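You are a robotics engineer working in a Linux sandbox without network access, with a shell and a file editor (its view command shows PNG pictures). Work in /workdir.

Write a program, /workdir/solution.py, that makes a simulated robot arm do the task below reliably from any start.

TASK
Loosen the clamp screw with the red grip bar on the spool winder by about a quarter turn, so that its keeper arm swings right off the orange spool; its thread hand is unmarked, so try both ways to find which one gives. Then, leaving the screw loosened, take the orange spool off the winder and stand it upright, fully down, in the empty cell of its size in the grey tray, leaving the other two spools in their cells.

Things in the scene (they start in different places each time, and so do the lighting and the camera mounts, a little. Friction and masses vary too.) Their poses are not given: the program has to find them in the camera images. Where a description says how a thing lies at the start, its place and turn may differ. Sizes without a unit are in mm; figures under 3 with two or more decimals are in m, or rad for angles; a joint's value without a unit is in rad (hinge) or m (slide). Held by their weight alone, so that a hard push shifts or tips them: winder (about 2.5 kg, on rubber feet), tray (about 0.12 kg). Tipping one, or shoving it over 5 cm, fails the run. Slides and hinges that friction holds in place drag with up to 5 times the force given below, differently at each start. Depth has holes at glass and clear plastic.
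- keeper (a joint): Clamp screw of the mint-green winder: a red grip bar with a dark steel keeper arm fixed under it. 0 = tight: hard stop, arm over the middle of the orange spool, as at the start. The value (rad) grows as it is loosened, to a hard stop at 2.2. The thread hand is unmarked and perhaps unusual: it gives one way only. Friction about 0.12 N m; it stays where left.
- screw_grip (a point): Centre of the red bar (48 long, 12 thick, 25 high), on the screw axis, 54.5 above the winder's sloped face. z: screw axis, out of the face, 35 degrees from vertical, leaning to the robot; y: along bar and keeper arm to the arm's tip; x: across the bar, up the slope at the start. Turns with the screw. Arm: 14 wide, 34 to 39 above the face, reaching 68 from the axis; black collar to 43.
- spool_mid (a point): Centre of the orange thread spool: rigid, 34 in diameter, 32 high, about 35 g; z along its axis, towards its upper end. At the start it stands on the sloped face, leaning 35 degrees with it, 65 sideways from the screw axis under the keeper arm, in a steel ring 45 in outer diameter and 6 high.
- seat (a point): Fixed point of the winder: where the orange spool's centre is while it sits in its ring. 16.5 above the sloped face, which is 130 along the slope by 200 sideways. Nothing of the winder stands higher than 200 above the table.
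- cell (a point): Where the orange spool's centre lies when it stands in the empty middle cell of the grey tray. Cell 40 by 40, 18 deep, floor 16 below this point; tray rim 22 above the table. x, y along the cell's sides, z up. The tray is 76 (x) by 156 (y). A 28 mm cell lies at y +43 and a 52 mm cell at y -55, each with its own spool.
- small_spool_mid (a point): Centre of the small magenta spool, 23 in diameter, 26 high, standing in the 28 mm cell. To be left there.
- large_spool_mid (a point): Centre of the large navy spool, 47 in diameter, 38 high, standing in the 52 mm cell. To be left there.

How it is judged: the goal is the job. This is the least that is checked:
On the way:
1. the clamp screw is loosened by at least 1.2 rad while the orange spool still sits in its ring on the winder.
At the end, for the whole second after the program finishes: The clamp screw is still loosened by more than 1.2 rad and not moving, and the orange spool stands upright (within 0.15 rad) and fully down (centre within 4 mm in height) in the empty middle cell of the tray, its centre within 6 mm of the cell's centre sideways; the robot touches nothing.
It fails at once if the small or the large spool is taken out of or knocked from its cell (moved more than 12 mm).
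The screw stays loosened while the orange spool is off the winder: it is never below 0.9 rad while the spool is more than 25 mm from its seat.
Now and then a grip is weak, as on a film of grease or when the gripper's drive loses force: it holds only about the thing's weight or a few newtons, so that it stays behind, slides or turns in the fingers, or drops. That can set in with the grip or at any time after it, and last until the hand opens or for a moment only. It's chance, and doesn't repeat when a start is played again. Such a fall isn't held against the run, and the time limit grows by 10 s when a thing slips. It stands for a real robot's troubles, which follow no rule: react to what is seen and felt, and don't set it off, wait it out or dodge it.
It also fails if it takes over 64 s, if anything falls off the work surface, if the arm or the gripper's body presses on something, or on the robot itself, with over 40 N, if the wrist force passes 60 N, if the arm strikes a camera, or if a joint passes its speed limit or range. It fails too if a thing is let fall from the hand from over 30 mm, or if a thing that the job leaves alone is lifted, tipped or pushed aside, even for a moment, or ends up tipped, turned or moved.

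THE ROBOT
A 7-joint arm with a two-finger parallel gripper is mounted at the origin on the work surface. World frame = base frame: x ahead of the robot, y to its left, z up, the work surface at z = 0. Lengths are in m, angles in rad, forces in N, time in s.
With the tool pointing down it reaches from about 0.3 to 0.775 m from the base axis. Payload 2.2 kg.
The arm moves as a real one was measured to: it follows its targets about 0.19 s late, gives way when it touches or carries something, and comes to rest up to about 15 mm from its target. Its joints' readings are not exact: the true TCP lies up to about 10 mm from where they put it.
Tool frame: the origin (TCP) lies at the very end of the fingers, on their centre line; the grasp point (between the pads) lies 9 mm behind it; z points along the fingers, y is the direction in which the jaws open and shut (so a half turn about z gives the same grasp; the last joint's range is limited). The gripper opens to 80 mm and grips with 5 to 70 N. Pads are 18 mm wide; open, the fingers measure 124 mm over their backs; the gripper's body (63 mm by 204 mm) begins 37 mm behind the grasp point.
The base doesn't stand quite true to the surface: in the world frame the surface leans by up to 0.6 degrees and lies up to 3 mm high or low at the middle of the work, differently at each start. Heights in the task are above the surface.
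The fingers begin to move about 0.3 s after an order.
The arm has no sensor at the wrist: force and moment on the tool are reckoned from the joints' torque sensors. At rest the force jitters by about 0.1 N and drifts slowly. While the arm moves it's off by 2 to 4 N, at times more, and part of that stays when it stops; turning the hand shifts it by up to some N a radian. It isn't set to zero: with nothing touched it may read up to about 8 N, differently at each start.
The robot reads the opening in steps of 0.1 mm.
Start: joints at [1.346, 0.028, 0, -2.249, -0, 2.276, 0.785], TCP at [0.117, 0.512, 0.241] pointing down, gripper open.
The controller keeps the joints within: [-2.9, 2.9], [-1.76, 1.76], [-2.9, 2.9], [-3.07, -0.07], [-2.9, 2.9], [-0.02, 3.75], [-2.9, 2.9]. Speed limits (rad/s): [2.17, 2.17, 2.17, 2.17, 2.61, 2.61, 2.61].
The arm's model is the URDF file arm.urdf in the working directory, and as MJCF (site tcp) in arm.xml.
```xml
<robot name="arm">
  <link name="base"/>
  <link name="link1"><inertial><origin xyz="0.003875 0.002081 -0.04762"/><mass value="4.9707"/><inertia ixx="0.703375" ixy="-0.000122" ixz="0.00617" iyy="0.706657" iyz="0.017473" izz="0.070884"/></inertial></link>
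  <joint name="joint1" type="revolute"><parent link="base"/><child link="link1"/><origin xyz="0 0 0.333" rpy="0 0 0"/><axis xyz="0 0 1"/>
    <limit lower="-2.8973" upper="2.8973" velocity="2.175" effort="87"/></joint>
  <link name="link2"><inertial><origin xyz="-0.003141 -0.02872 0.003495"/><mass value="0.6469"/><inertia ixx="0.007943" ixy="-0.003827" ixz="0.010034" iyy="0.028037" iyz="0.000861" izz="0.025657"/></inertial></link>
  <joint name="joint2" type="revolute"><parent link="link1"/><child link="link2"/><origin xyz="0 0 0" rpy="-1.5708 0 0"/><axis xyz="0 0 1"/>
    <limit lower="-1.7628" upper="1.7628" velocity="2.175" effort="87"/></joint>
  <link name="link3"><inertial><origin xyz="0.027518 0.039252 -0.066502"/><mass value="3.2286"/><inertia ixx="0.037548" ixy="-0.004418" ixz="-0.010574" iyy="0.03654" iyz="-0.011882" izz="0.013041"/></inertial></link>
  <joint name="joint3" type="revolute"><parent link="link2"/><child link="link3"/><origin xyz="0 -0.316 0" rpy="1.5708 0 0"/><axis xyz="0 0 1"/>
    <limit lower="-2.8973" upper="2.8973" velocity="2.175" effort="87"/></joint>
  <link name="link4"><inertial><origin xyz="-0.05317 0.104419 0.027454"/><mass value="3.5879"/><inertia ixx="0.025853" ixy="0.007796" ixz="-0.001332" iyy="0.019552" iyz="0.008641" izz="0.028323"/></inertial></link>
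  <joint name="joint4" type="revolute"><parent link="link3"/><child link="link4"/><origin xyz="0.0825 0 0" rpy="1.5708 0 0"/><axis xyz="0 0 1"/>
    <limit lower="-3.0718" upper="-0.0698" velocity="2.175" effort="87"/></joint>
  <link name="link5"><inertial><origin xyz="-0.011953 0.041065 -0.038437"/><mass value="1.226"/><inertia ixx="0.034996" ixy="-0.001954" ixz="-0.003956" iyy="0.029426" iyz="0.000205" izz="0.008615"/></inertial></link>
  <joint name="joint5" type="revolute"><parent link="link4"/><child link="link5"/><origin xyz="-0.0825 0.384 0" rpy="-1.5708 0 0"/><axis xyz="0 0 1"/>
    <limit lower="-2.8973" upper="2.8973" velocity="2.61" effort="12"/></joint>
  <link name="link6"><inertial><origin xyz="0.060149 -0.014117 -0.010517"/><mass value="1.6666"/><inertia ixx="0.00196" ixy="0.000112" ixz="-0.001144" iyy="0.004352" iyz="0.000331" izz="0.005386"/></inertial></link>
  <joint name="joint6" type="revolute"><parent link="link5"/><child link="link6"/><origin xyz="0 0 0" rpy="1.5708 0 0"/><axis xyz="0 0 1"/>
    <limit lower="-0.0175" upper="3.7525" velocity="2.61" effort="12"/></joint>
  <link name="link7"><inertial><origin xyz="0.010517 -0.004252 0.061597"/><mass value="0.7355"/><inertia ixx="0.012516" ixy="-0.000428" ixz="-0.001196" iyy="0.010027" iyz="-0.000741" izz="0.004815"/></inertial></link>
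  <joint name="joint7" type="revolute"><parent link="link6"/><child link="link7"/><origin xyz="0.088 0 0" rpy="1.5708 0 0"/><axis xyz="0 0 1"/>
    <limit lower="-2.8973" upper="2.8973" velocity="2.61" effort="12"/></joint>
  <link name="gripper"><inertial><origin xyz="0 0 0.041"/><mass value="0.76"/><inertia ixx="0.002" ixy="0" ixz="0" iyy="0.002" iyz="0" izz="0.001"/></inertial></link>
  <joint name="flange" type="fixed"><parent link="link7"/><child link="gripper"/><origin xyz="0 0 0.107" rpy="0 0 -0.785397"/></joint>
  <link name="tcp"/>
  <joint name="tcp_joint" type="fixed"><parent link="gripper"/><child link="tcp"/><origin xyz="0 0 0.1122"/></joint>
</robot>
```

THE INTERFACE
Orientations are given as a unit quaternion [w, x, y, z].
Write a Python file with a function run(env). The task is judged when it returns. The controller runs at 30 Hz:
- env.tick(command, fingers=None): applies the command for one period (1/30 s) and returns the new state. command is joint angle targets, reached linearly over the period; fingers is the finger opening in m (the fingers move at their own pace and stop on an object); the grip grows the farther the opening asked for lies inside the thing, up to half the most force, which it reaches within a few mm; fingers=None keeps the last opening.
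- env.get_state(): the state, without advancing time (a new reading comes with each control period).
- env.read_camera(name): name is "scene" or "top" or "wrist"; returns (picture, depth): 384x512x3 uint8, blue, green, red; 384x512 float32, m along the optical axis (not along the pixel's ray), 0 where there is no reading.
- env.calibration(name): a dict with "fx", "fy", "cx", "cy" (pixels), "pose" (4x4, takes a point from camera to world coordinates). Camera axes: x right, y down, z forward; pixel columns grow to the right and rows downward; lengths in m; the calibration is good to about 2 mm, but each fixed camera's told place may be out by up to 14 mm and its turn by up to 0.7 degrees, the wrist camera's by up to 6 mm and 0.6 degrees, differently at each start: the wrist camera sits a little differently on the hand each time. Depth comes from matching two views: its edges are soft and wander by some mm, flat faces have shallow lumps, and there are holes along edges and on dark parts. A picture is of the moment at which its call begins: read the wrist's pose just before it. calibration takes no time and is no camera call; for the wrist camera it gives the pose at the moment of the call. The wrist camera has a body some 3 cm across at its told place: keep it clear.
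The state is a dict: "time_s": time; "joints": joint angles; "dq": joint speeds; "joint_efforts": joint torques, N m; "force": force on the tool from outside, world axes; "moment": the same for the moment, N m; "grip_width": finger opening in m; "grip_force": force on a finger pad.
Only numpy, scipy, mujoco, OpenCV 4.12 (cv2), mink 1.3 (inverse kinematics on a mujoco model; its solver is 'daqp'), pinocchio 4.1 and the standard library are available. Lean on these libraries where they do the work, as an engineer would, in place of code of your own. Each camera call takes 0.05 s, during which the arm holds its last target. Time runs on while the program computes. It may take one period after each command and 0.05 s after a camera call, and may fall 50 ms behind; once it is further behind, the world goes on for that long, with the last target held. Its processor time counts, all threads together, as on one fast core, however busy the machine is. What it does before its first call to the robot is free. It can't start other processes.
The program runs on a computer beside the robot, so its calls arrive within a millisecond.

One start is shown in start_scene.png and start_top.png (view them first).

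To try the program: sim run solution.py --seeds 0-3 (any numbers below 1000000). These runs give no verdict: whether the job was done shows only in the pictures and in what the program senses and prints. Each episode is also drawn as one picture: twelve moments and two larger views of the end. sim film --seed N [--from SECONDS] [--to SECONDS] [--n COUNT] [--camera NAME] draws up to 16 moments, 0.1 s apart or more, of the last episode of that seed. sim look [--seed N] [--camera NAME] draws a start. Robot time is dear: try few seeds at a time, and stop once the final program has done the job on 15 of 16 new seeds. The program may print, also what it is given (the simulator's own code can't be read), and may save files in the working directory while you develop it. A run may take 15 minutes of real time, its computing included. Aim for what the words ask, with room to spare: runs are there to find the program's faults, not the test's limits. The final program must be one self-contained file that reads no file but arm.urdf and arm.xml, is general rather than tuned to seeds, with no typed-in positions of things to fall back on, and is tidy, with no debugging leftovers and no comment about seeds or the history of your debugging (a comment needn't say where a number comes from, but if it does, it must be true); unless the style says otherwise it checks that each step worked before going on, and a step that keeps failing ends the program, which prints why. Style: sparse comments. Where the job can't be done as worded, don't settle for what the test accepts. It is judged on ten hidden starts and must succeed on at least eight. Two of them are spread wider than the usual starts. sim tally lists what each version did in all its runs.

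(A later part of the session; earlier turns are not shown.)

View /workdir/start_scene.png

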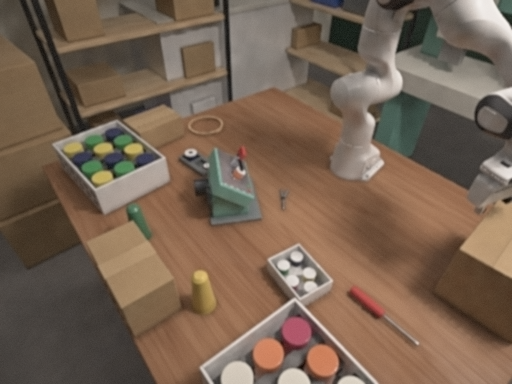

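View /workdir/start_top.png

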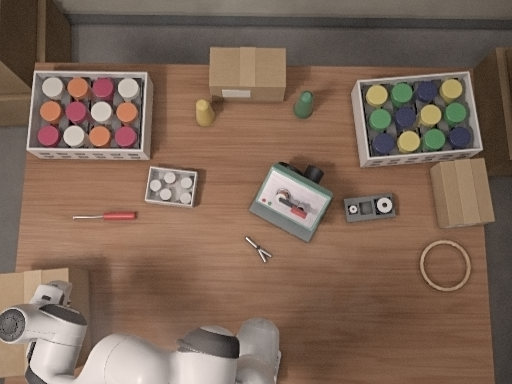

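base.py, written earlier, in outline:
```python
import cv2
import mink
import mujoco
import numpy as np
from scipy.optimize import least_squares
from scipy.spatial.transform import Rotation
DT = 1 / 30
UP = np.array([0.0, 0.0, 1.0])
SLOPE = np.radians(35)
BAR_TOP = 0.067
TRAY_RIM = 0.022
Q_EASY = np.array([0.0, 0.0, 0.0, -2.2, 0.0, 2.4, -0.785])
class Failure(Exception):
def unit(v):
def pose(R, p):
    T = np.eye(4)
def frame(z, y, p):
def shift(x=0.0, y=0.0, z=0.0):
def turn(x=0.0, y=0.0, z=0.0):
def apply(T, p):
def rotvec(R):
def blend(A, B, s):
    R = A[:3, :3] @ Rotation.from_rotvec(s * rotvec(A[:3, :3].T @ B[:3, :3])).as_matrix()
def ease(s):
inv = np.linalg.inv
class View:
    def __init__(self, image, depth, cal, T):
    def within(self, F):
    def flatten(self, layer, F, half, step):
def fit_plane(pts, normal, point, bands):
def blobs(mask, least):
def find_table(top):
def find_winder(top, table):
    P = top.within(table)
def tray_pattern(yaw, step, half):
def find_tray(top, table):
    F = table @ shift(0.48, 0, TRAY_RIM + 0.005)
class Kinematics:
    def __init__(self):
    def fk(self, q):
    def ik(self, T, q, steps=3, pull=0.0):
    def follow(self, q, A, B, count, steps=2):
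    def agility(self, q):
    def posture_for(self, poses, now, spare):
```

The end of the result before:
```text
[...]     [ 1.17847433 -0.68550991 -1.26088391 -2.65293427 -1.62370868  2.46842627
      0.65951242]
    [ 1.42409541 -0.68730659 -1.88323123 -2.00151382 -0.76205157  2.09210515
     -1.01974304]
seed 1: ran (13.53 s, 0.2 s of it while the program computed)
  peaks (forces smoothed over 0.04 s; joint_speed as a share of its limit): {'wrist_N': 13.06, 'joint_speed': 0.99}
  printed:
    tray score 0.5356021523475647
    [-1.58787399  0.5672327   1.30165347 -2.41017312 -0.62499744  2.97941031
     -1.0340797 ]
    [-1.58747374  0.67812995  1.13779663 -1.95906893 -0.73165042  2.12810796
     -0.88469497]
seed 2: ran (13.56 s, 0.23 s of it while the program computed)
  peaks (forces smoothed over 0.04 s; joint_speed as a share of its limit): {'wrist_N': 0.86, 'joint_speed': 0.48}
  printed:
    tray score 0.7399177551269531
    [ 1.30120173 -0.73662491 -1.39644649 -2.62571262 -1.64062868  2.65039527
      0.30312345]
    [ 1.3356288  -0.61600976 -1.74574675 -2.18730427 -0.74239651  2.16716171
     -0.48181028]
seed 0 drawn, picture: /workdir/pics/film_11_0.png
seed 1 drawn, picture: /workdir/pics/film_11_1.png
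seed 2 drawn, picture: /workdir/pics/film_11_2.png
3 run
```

```bash
cd /workdir; cat > t6.py <<'E'
from base import *
import pickle,glob
np.set_printoptions(precision=4,suppress=True,linewidth=170)
k=Kinematics();rows=[]
for f in sorted(glob.glob('d/ex1*')):
    log,shots,W,C,tb=pickle.load(open(f,'rb'))
    rows.append(np.hstack([shots[n][0] for n in('w1','w2','w3','t2')]))
    print(f)
    for i in range(len(log)):
        if i>1 and (log[i][0]==log[i-1][0]).all() and (i==len(log)-1 or (log[i][0]!=log[i+1][0]).any()):
            for j in (i-20,i-14,i-10,i-5,i):
                c,s=log[j];print(j,s['joints']-c,(k.fk(s['joints'])-k.fk(c))[:3,3]*1e3,s['force'].round(1),s['grip_width'])
            print()
    s=shots['w1'][3];print(inv(k.fk(s['joints']))@shots['w1'][2]['pose'])
cv2.imwrite('m.png',np.vstack(rows))
E
python t6.py
```

View /workdir/m.png

View /workdir/pics/film_11_0.png

```text
d/ex1_0.54.pkl
89 [-0.0407 -0.0273  0.0569 -0.0395  0.0318 -0.0419  0.0213] [-14.7444   5.2219   0.8186] [ 1.6  1.4 -0.4] 0.080028
95 [-0.0134 -0.0227  0.0112 -0.0185  0.0132 -0.0299  0.0089] [-7.7447 -1.2678 -3.0547] [ 0.3  1.7 -3.8] 0.080028
99 [-0.0085 -0.0202  0.0094 -0.0162  0.0124 -0.0293  0.0088] [-6.9266 -0.395  -3.0728] [-0.3  3.2 -3.3] 0.080028
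104 [-0.0075 -0.0176  0.0094 -0.0159  0.0124 -0.0283  0.0088] [-6.8498 -0.011  -3.3177] [ 0.4  2.1 -4.7] 0.080028
109 [-0.0075 -0.0169  0.0094 -0.0158  0.0124 -0.028   0.0088] [-6.822  -0.0572 -3.3699] [ 0.5  1.8 -4.3] 0.080028

127 [-0.0346 -0.0621  0.0335 -0.031   0.0238 -0.053  -0.0372] [-11.0799  -0.1787   1.2401] [ 1.2  2.6 -1.9] 0.054287999999999996
133 [-0.0132 -0.0307  0.0117 -0.0185  0.0184 -0.0328 -0.0242] [-7.5267 -0.4903 -2.755 ] [ 1.   1.8 -3.2] 0.040482
137 [-0.0097 -0.0215  0.0108 -0.0155  0.0184 -0.0296 -0.0204] [-6.5448 -0.2272 -2.9286] [ 0.6  1.6 -3.7] 0.040014
142 [-0.0094 -0.0188  0.0107 -0.0146  0.0184 -0.0286 -0.0198] [-6.2634 -0.4485 -2.9292] [ 0.4  1.8 -3.8] 0.040014
147 [-0.0094 -0.0188  0.0103 -0.0145  0.0184 -0.0284 -0.0197] [-6.2397 -0.5862 -2.97  ] [-0.3  1.3 -3.3] 0.040014

171 [-0.0573 -0.0375  0.0192 -0.0332 -0.0277  0.0141 -0.0237] [-9.8626 -7.1433 -2.4137] [ 2.3  2.2 -4.2] 0.000585
177 [-0.0145 -0.0142  0.0074 -0.017  -0.018   0.011  -0.0043] [-5.6296  2.8942 -2.1092] [ 1.6  1.1 -5. ] 0.000468
181 [-0.0119 -0.009   0.0054 -0.0145 -0.0173  0.011  -0.0026] [-4.7681  2.3063 -2.1688] [ 2.4  1.3 -3.3] 0.000468
186 [-0.0119 -0.0089  0.0027 -0.0137 -0.0173  0.011  -0.0026] [-4.4922  0.9916 -2.5697] [ 0.7  1.9 -3.3] 0.000468
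191 [-0.0119 -0.0089  0.0023 -0.0137 -0.0173  0.011  -0.0026] [-4.4822  0.8007 -2.6634] [ 1.2  3.  -2.9] 0.000468

281 [-0.0366  0.0203  0.0295 -0.0507 -0.0263  0.0368  0.0528] [-4.4479  7.0349  0.5198] [-0.9  1.1 -3.1] 0.060021
287 [-0.0176  0.0086  0.0055 -0.0299 -0.0205  0.0315  0.0261] [-3.1109  1.2634 -3.4757] [-2.   0.2 -1.6] 0.060021
291 [-0.0149  0.0067  0.0045 -0.0273 -0.02    0.0299  0.0239] [-2.4126  1.446  -3.5579] [-2.   3.7 -1.2] 0.060021
296 [-0.0135  0.0067  0.0045 -0.0266 -0.0198  0.0292  0.0237] [-1.9646  1.8586 -3.3709] [-0.4  1.4 -2.9] 0.060021
301 [-0.0134  0.0067  0.0045 -0.0265 -0.0198  0.029   0.0236] [-1.9361  1.8829 -3.3489] [-0.6  2.1 -2.5] 0.060021

331 [-0.0196  0.0217  0.021  -0.0102  0.0341 -0.0277 -0.0256] [-6.5734  1.9934  8.794 ] [-1.6  2.9 -3.1] 0.060021
337 [-0.0084  0.0042  0.0049 -0.0102  0.0191 -0.0158 -0.0176] [-6.3921  3.8667 -1.2095] [-0.4  1.4 -2.2] 0.060021
341 [-0.0082  0.0035  0.0047 -0.0102  0.0182 -0.0147 -0.0171] [-6.1384  3.939  -1.3845] [ 0.9  1.8 -2.6] 0.060021
346 [-0.0082  0.0035  0.0047 -0.0102  0.0182 -0.0142 -0.0171] [-6.0338  3.9311 -1.348 ] [ 1.4  1.8 -3.1] 0.060021
351 [-0.0082  0.0035  0.0047 -0.0102  0.0182 -0.0142 -0.0171] [-6.025   3.9282 -1.342 ] [ 1.4  1.8 -3.2] 0.060021

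[[-0.0014 -0.9391 -0.3436  0.0754]
 [ 1.     -0.0011 -0.0013 -0.0109]
 [ 0.0008 -0.3436  0.9391 -0.0908]
 [ 0.      0.      0.      1.    ]]
d/ex1_0.55.pkl
89 [-0.0453  0.0142  0.0613 -0.0357  0.0289 -0.0288  0.0445] [-12.7008   3.2311  -0.5378] [-0.1 -0.8 -2.8] 0.080028
95 [-0.0135  0.0075  0.0136 -0.0139  0.0163 -0.0215  0.0167] [-5.7255 -2.3067 -4.8208] [-0.7 -0.9 -1.1] 0.080028
99 [-0.0093  0.0068  0.0113 -0.0124  0.0153 -0.0213  0.0149] [-5.27   -1.4514 -4.8711] [ 0.2 -1.6  0.1] 0.080028
104 [-0.0085  0.0068  0.0113 -0.0124  0.015  -0.0213  0.0147] [-5.2858 -1.0599 -4.8549] [-0.7 -1.6 -0.5] 0.080028
109 [-0.0085  0.0068  0.0113 -0.0124  0.015  -0.0212  0.0145] [-5.2847 -1.0533 -4.8498] [-0.6 -1.2 -0.1] 0.080028

127 [-0.0436 -0.0411  0.0362 -0.0316  0.0319 -0.0418 -0.0409] [-10.2459  -2.1148   0.3804] [-0.9  0.2 -1.1] 0.054287999999999996
133 [-0.0137 -0.0303  0.0108 -0.018   0.0202 -0.0343 -0.0275] [-6.6056 -0.5647 -3.4095] [ 1.2 -0.9 -2.4] 0.040482
137 [-0.0097 -0.0259  0.0093 -0.0153  0.0197 -0.0328 -0.0248] [-5.719  -0.1666 -3.3441] [ 0.1 -1.1 -1.5] 0.040014
142 [-0.0096 -0.024   0.0092 -0.0147  0.0196 -0.0318 -0.0243] [-5.473 -0.407 -3.274] [ 0.2 -0.4 -2.2] 0.040014
147 [-0.0096 -0.0239  0.009  -0.0146  0.0195 -0.0317 -0.0243] [-5.4622 -0.4733 -3.3073] [-0.1 -0.7 -1.9] 0.040014

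171 [-0.0276 -0.0311 -0.0173 -0.0161  0.0152  0.0207 -0.055 ] [-5.4376 -8.4862 -4.7953] [ 0.4 -0.6 -2. ] 0.000585
177 [-0.0019 -0.0132 -0.0133 -0.0123  0.0152  0.0155 -0.0264] [-6.1226  1.3822 -5.1202] [ 1.7 -4.  -3.3] 0.000468
181 [-0.0009 -0.0097 -0.0133 -0.0108  0.0151  0.0154 -0.0242] [-5.5302  1.1175 -5.0316] [-0.5 -2.1 -2.4] 0.000468
186 [-0.0009 -0.0097 -0.0133 -0.0098  0.0151  0.0154 -0.0242] [-5.0794  0.9014 -4.704 ] [-2.2 -1.5 -3.2] 0.000468
191 [-0.0009 -0.0097 -0.0133 -0.0098  0.0151  0.0154 -0.0242] [-5.0462  0.8818 -4.6814] [-1.7 -1.5 -3.1] 0.000468

281 [-0.039  -0.016   0.036  -0.0396 -0.0357  0.0276  0.0355] [-3.2631  7.8683 -1.8951] [-0.  -0.1 -3.2] 0.060021
287 [-0.0178 -0.016   0.0081 -0.0231 -0.0277  0.0272  0.0241] [-1.6105  2.2679 -4.9801] [-0.6 -0.2 -1.8] 0.060021
291 [-0.0148 -0.016   0.0071 -0.021  -0.0267  0.0261  0.024 ] [-0.8539  2.5771 -4.6705] [ 0.  -0.7 -3.9] 0.060021
296 [-0.014  -0.016   0.0071 -0.0206 -0.0265  0.0258  0.024 ] [-0.6226  2.8511 -4.572 ] [ 0.  -1.5 -4.1] 0.060021
301 [-0.014  -0.016   0.0071 -0.0206 -0.0265  0.0257  0.024 ] [-0.6367  2.8368 -4.572 ] [-0.2 -1.7 -4.3] 0.060021

331 [-0.0265  0.0256  0.0306 -0.0101  0.0377 -0.0286 -0.0286] [-6.3887  0.4769  9.9254] [-1.8 -1.5 -2.5] 0.060021
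337 [-0.009   0.0071  0.0067 -0.0101  0.0196 -0.0158 -0.0183] [-6.6704  2.6259 -0.5018] [ 1.2 -0.4 -1.6] 0.060021
341 [-0.0086  0.0058  0.0061 -0.0101  0.0183 -0.0146 -0.0175] [-6.4693  2.7899 -0.8728] [ 1.8 -1.1 -0.4] 0.060021
346 [-0.0086  0.0058  0.0061 -0.0101  0.0183 -0.0141 -0.0175] [-6.3547  2.7909 -0.828 ] [ 2.  -1.6 -0.4] 0.060021
351 [-0.0086  0.0058  0.0061 -0.0101  0.0183 -0.0141 -0.0175] [-6.3391  2.7897 -0.8196] [ 2.  -1.5 -0.8] 0.060021

[[-0.0014 -0.9391 -0.3436  0.0754]
 [ 1.     -0.0011 -0.0013 -0.011 ]
 [ 0.0008 -0.3436  0.9391 -0.0908]
 [ 0.      0.      0.      1.    ]]
d/ex1_0.63.pkl
89 [-0.0738 -0.0602  0.0567  0.0045  0.0426 -0.0698 -0.0087] [ -7.5457 -24.3699   8.8485] [ 1.7 -5.9 -0. ] 0.080028
95 [-0.0362  0.0345  0.0062 -0.0009  0.0062 -0.0313 -0.0215] [ -6.9406 -13.1327  -6.8967] [-0.  -1.9 -0.2] 0.080028
99 [-0.012   0.0313  0.0053 -0.0009  0.0062 -0.026  -0.0197] [-4.0943 -0.2858 -5.9374] [-0.3  0.1 -0.7] 0.080028
104 [-0.0037  0.0213  0.0053 -0.0009  0.0062 -0.0243 -0.0169] [-3.1969  3.1792 -4.9302] [-0.3 -0.6 -2.4] 0.080028
109 [-0.0037  0.0184  0.0053 -0.0009  0.0062 -0.0241 -0.0169] [-3.1815  2.7952 -4.7041] [-1.3  0.3 -1.8] 0.080028

127 [-0.0502  0.0164  0.0425 -0.0198  0.0154 -0.0298 -0.0286] [-9.4616  0.3661 -1.8455] [ 0.5 -0.8 -0. ] 0.054287999999999996
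133 [-0.0159  0.0164  0.0149 -0.01    0.0154 -0.0219 -0.0244] [-5.9258  3.0958 -5.5102] [-0.9 -0.2  1.6] 0.040482
137 [-0.0127  0.0164  0.0125 -0.0076  0.0154 -0.0218 -0.0239] [-5.1135  2.9486 -5.3937] [-0.6 -1.3  2.5] 0.040014
142 [-0.0127  0.0164  0.0116 -0.0067  0.0154 -0.0218 -0.0239] [-4.8896  2.2255 -5.3211] [-0.5 -2.   1.2] 0.040014
147 [-0.0127  0.0164  0.0115 -0.0066  0.0154 -0.0218 -0.0239] [-4.8874  2.1389 -5.3445] [-0.3 -0.9  2.1] 0.040014

171 [-0.0007  0.062  -0.0114  0.0323  0.0068 -0.0419 -0.0487] [ 5.7428 -8.4328 -5.3189] [ 0.6 -1.6  1.5] 0.000585
177 [ 0.0062  0.0274 -0.0062  0.0123  0.0068 -0.0276 -0.0236] [ 0.7237 -0.6014 -5.0346] [-1.9 -0.5 -1.3] 0.000468
181 [ 0.0062  0.02   -0.0062  0.01    0.0068 -0.0264 -0.0203] [ 0.1087 -0.9382 -4.8825] [-1.5 -1.1  0.1] 0.000468
186 [ 0.0062  0.0196 -0.0062  0.01    0.0068 -0.0264 -0.0201] [ 0.1183 -0.9939 -4.8344] [-0.1 -0.9 -0.1] 0.000468
191 [ 0.0062  0.0196 -0.0062  0.01    0.0068 -0.0264 -0.0201] [ 0.1205 -1.0033 -4.8319] [-0.1 -0.8  0.2] 0.000468

281 [-0.0342 -0.039   0.018  -0.0532  0.0299  0.0493 -0.0248] [-5.1356  8.6217  3.1958] [-0.9 -1.9  0.1] 0.060021
287 [-0.0168 -0.0181  0.0016 -0.0313  0.0204  0.0337 -0.0192] [-3.894   4.1878 -1.8082] [ 0.6 -1.8 -1.9] 0.060021
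291 [-0.0145 -0.0158  0.001  -0.0279  0.0195  0.0308 -0.0177] [-3.2617  4.0247 -1.7846] [ 1.3 -2.   0.5] 0.060021
296 [-0.0133 -0.0158  0.001  -0.0265  0.0195  0.0296 -0.017 ] [-2.8527  4.0902 -1.4192] [ 1.8 -2.1 -0.9] 0.060021
301 [-0.0132 -0.0157  0.001  -0.0264  0.0195  0.0294 -0.0169] [-2.8324  4.094  -1.3919] [ 1.9 -2.1 -0.4] 0.060021

331 [-0.0207 -0.0277  0.0196 -0.0198  0.0334 -0.0236 -0.0244] [-8.0023  3.3903  8.8231] [ 1.3 -1.4 -0.8] 0.060021
337 [-0.0108 -0.0099  0.0053 -0.0182  0.0192 -0.0123 -0.0169] [-7.9316  4.8315 -0.8819] [ 0.5 -2.4 -1.5] 0.060021
341 [-0.0099 -0.0091  0.0051 -0.0161  0.0186 -0.0122 -0.0165] [-7.2533  4.3681 -0.6435] [ 0.1 -3.9 -0.2] 0.060021
346 [-0.0093 -0.0091  0.0051 -0.0143  0.0186 -0.0122 -0.0165] [-6.6455  3.8017 -0.1102] [ 1.5 -3.3 -1.2] 0.060021
351 [-0.0093 -0.0091  0.0051 -0.0141  0.0186 -0.0122 -0.0165] [-6.5824  3.7575 -0.0602] [ 1.2 -3.4 -0.8] 0.060021

[[-0.0015 -0.9391 -0.3436  0.0754]
 [ 1.     -0.0011 -0.0013 -0.0109]
 [ 0.0008 -0.3436  0.9391 -0.0908]
 [ 0.      0.      0.      1.    ]]
```

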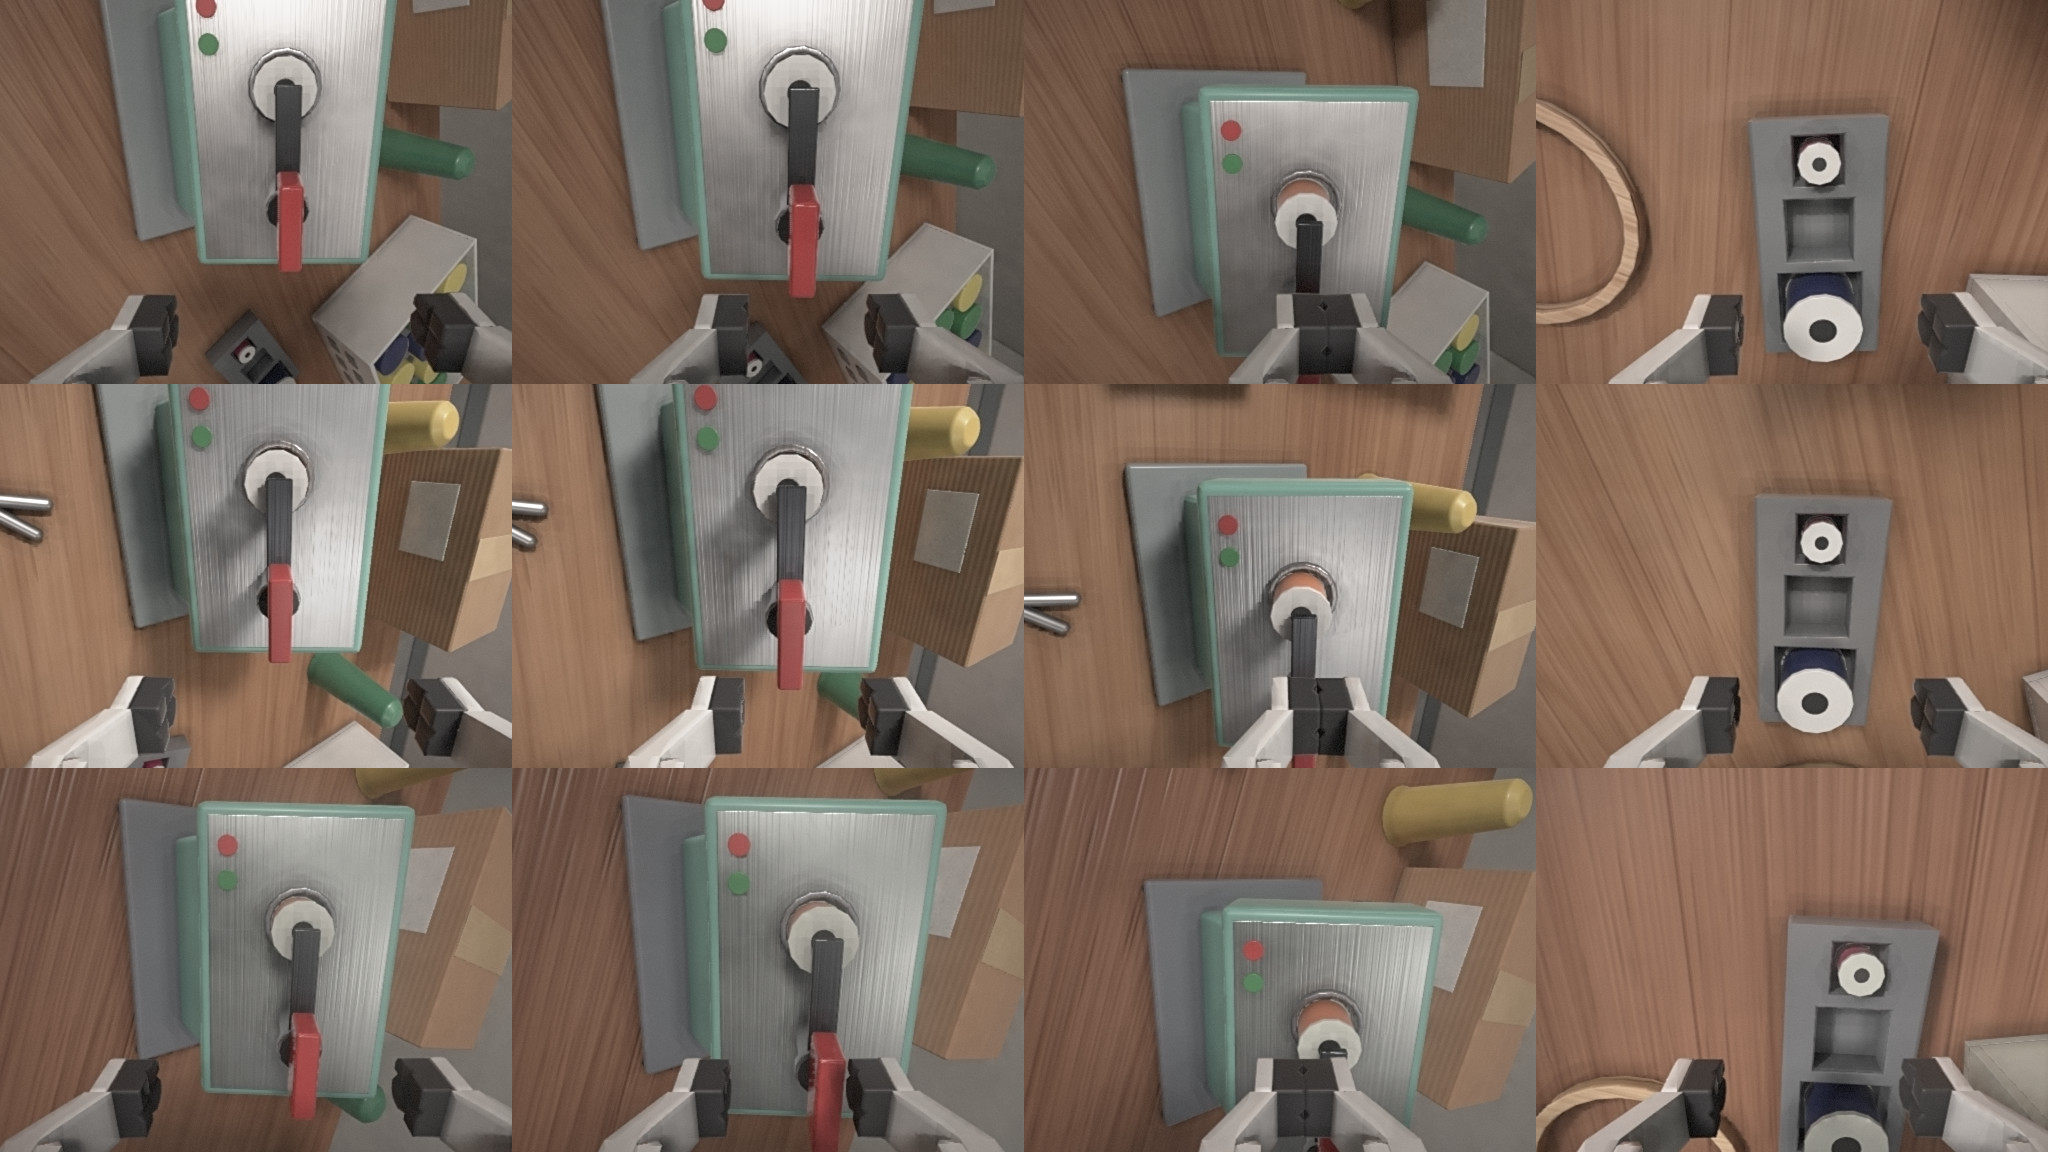

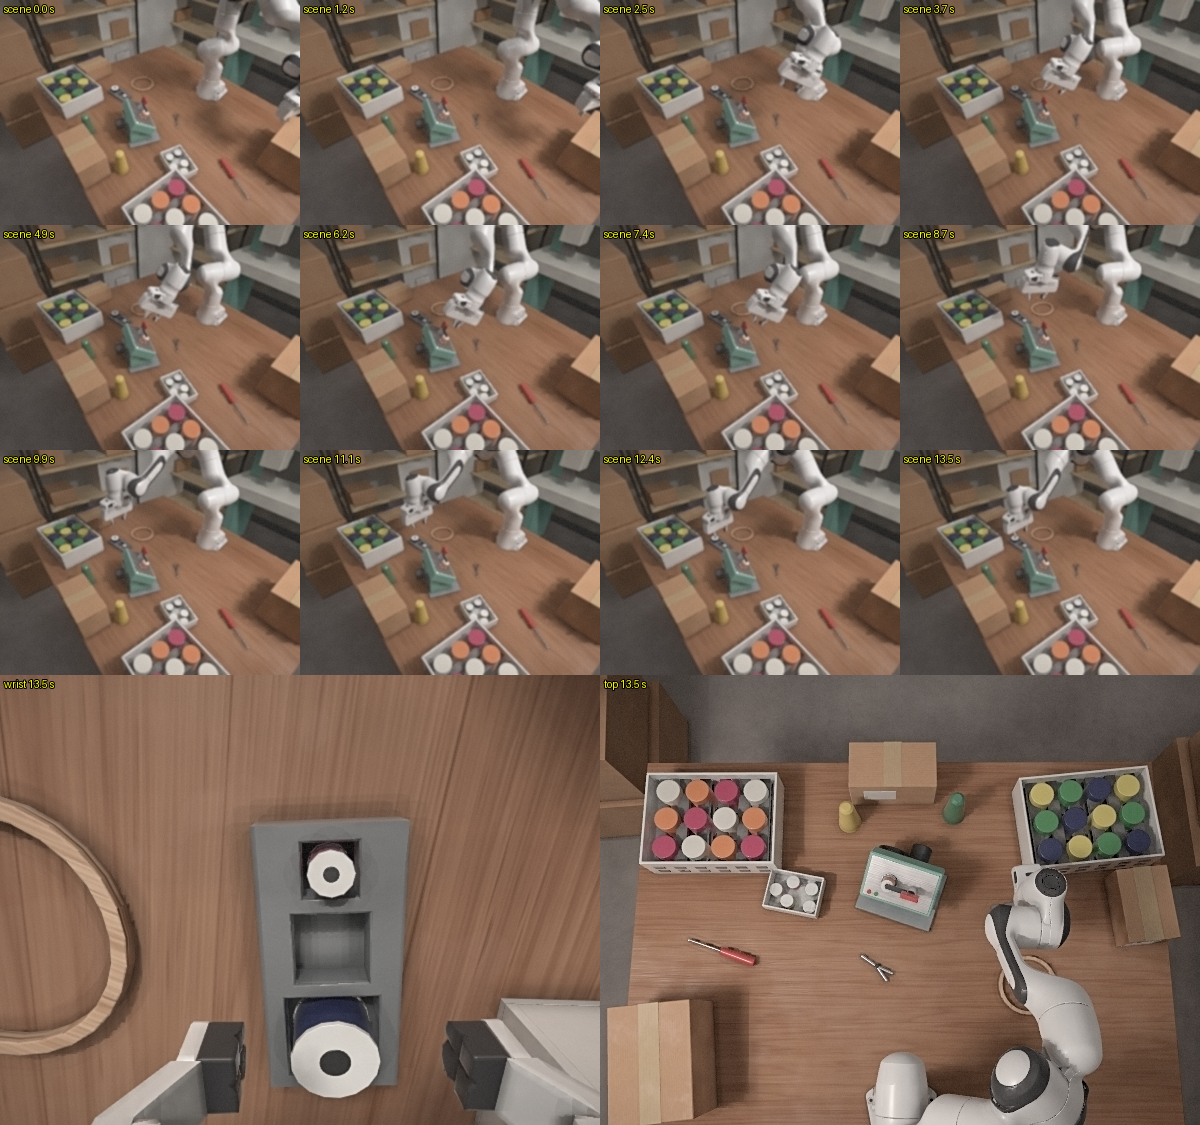

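```bash
cd /workdir; cat > t7.py <<'E'
from base import *
import pickle,glob
np.set_printoptions(precision=4,suppress=True,linewidth=170)
k=Kinematics();rows=[]
for f in sorted(glob.glob('d/ex1*')):
    log,shots,W,C,tb=pickle.load(open(f,'rb'))
    c=np.array([l[0] for l in log]);q=np.array([l[1]['joints'] for l in log]);dq=np.array([l[1]['dq'] for l in log]);t=np.array([l[1]['time_s'] for l in log])
    ddq=np.gradient(dq,t,axis=0);print(f)
    for j in range(7):
        m=abs(dq[:,j])>.02
        A=np.c_[dq[m,j],np.sign(dq[m,j]),np.ones(m.sum()),ddq[m,j]];y=(c-q)[m,j]
        x=np.linalg.lstsq(A,y,rcond=None)[0];print(j,x,np.std(A@x-y).round(4))
    ims=[]
    for n,F in(('w1',W),('w3',W),('t2',C)):
        im,d,cal,s=shots[n];v=View(im,d,cal,cal['pose']);P=v.within(F)
        p=P[v.valid&(abs(P[...,0])<.06)&(abs(P[...,1]-.02)<.09)]
        nn,pt=fit_plane(p,UP,np.median(p,0),(.02,.008,.003,.002));print(n,nn,pt,np.std(((p-pt)@nn)[abs((p-pt)@nn)<.003]))
        h=(P-pt)@nn;h=cv2.applyColorMap(np.clip((h+.025)/.1*255,0,255).astype('u1'),cv2.COLORMAP_TURBO);h[d==0]=0;ims.append(h)
    im,d,cal,s=shots['w3'];v=View(im,d,cal,inv(k.fk(s['joints']))@cal['pose']);P=v.points
    h=cv2.applyColorMap(np.clip((P[...,0]+.0)/.02*255,0,255).astype('u1'),cv2.COLORMAP_TURBO);h[d==0]=0;ims.append(h)
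    rows.append(np.hstack(ims))
cv2.imwrite('m.png',np.vstack(rows))
rows=[]
for f in sorted(glob.glob('d/ex1*')):
    log,shots,W,C,tb=pickle.load(open(f,'rb'))
    rows.append(np.hstack([cv2.resize(shots[n][0][270:,180:420],None,fx=4,fy=4,interpolation=cv2.INTER_CUBIC) for n in('w2','w3')]))
cv2.imwrite('m2.png',np.vstack(rows))
E
python t7.py
```

View /workdir/m.png

View /workdir/m2.png

```text
d/ex1_0.54.pkl
0 [0.1872 0.0135 0.0024 0.0213] 0.0076
1 [0.2462 0.0147 0.0036 0.0274] 0.008
2 [0.1739 0.0175 0.0091 0.0125] 0.0055
3 [ 0.236   0.0115 -0.0004  0.0171] 0.0074
4 [0.1796 0.0187 0.0044 0.0133] 0.0042
5 [0.173  0.023  0.0025 0.0135] 0.0084
6 [ 0.1934  0.0166 -0.002   0.0183] 0.0073
w1 [-0.0055  0.0132  0.9999] [ 0.0001  0.0349 -0.0042] 0.0007770388758281911
w3 [-0.0041  0.0113  0.9999] [-0.0037  0.0488 -0.0048] 0.0007460218587323374
t2 [-0.0002  0.1557  0.9878] [ 0.0003  0.0724 -0.028 ] 0.0017055517255054292
d/ex1_0.55.pkl
0 [ 0.1731  0.0168 -0.0003  0.0219] 0.0077
1 [0.2409 0.0164 0.0034 0.0265] 0.0085
2 [0.1772 0.0168 0.0074 0.0128] 0.0064
3 [ 0.2456  0.0102 -0.0025  0.0202] 0.0073
4 [0.177  0.022  0.0053 0.0116] 0.0035
5 [0.1657 0.0244 0.002  0.0158] 0.0064
6 [ 0.1728  0.025  -0.0008  0.017 ] 0.0064
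w1 [-0.0084  0.0149  0.9999] [-0.0012  0.035  -0.0063] 0.0007923274783909335
w3 [-0.0074  0.0118  0.9999] [-0.0036  0.0514 -0.007 ] 0.0007689293641376703
t2 [-0.0019  0.1337  0.991 ] [-0.0001  0.0755 -0.0341] 0.001681897419593039
d/ex1_0.63.pkl
0 [ 0.4024 -0.0464  0.0201  0.0474] 0.1644
1 [0.3568 0.0025 0.0179 0.0536] 0.1024
2 [ 0.3472 -0.0195  0.027   0.0405] 0.1218
3 [0.1758 0.0141 0.0045 0.0143] 0.0244
4 [ 0.2032  0.0036 -0.0208  0.0188] 0.0936
5 [ 0.1607  0.0257 -0.0023  0.0067] 0.0259
6 [ 0.1545  0.0255 -0.0071  0.0096] 0.0645
w1 [-0.0107  0.0704  0.9975] [0.0034 0.0255 0.0059] 0.000859339206173582
w3 [-0.0125  0.0682  0.9976] [0.0064 0.0517 0.0048] 0.0009211305817968861
t2 [-0.0211  0.047   0.9987] [-0.0053  0.0573 -0.0096] 0.0010408726722694985
```

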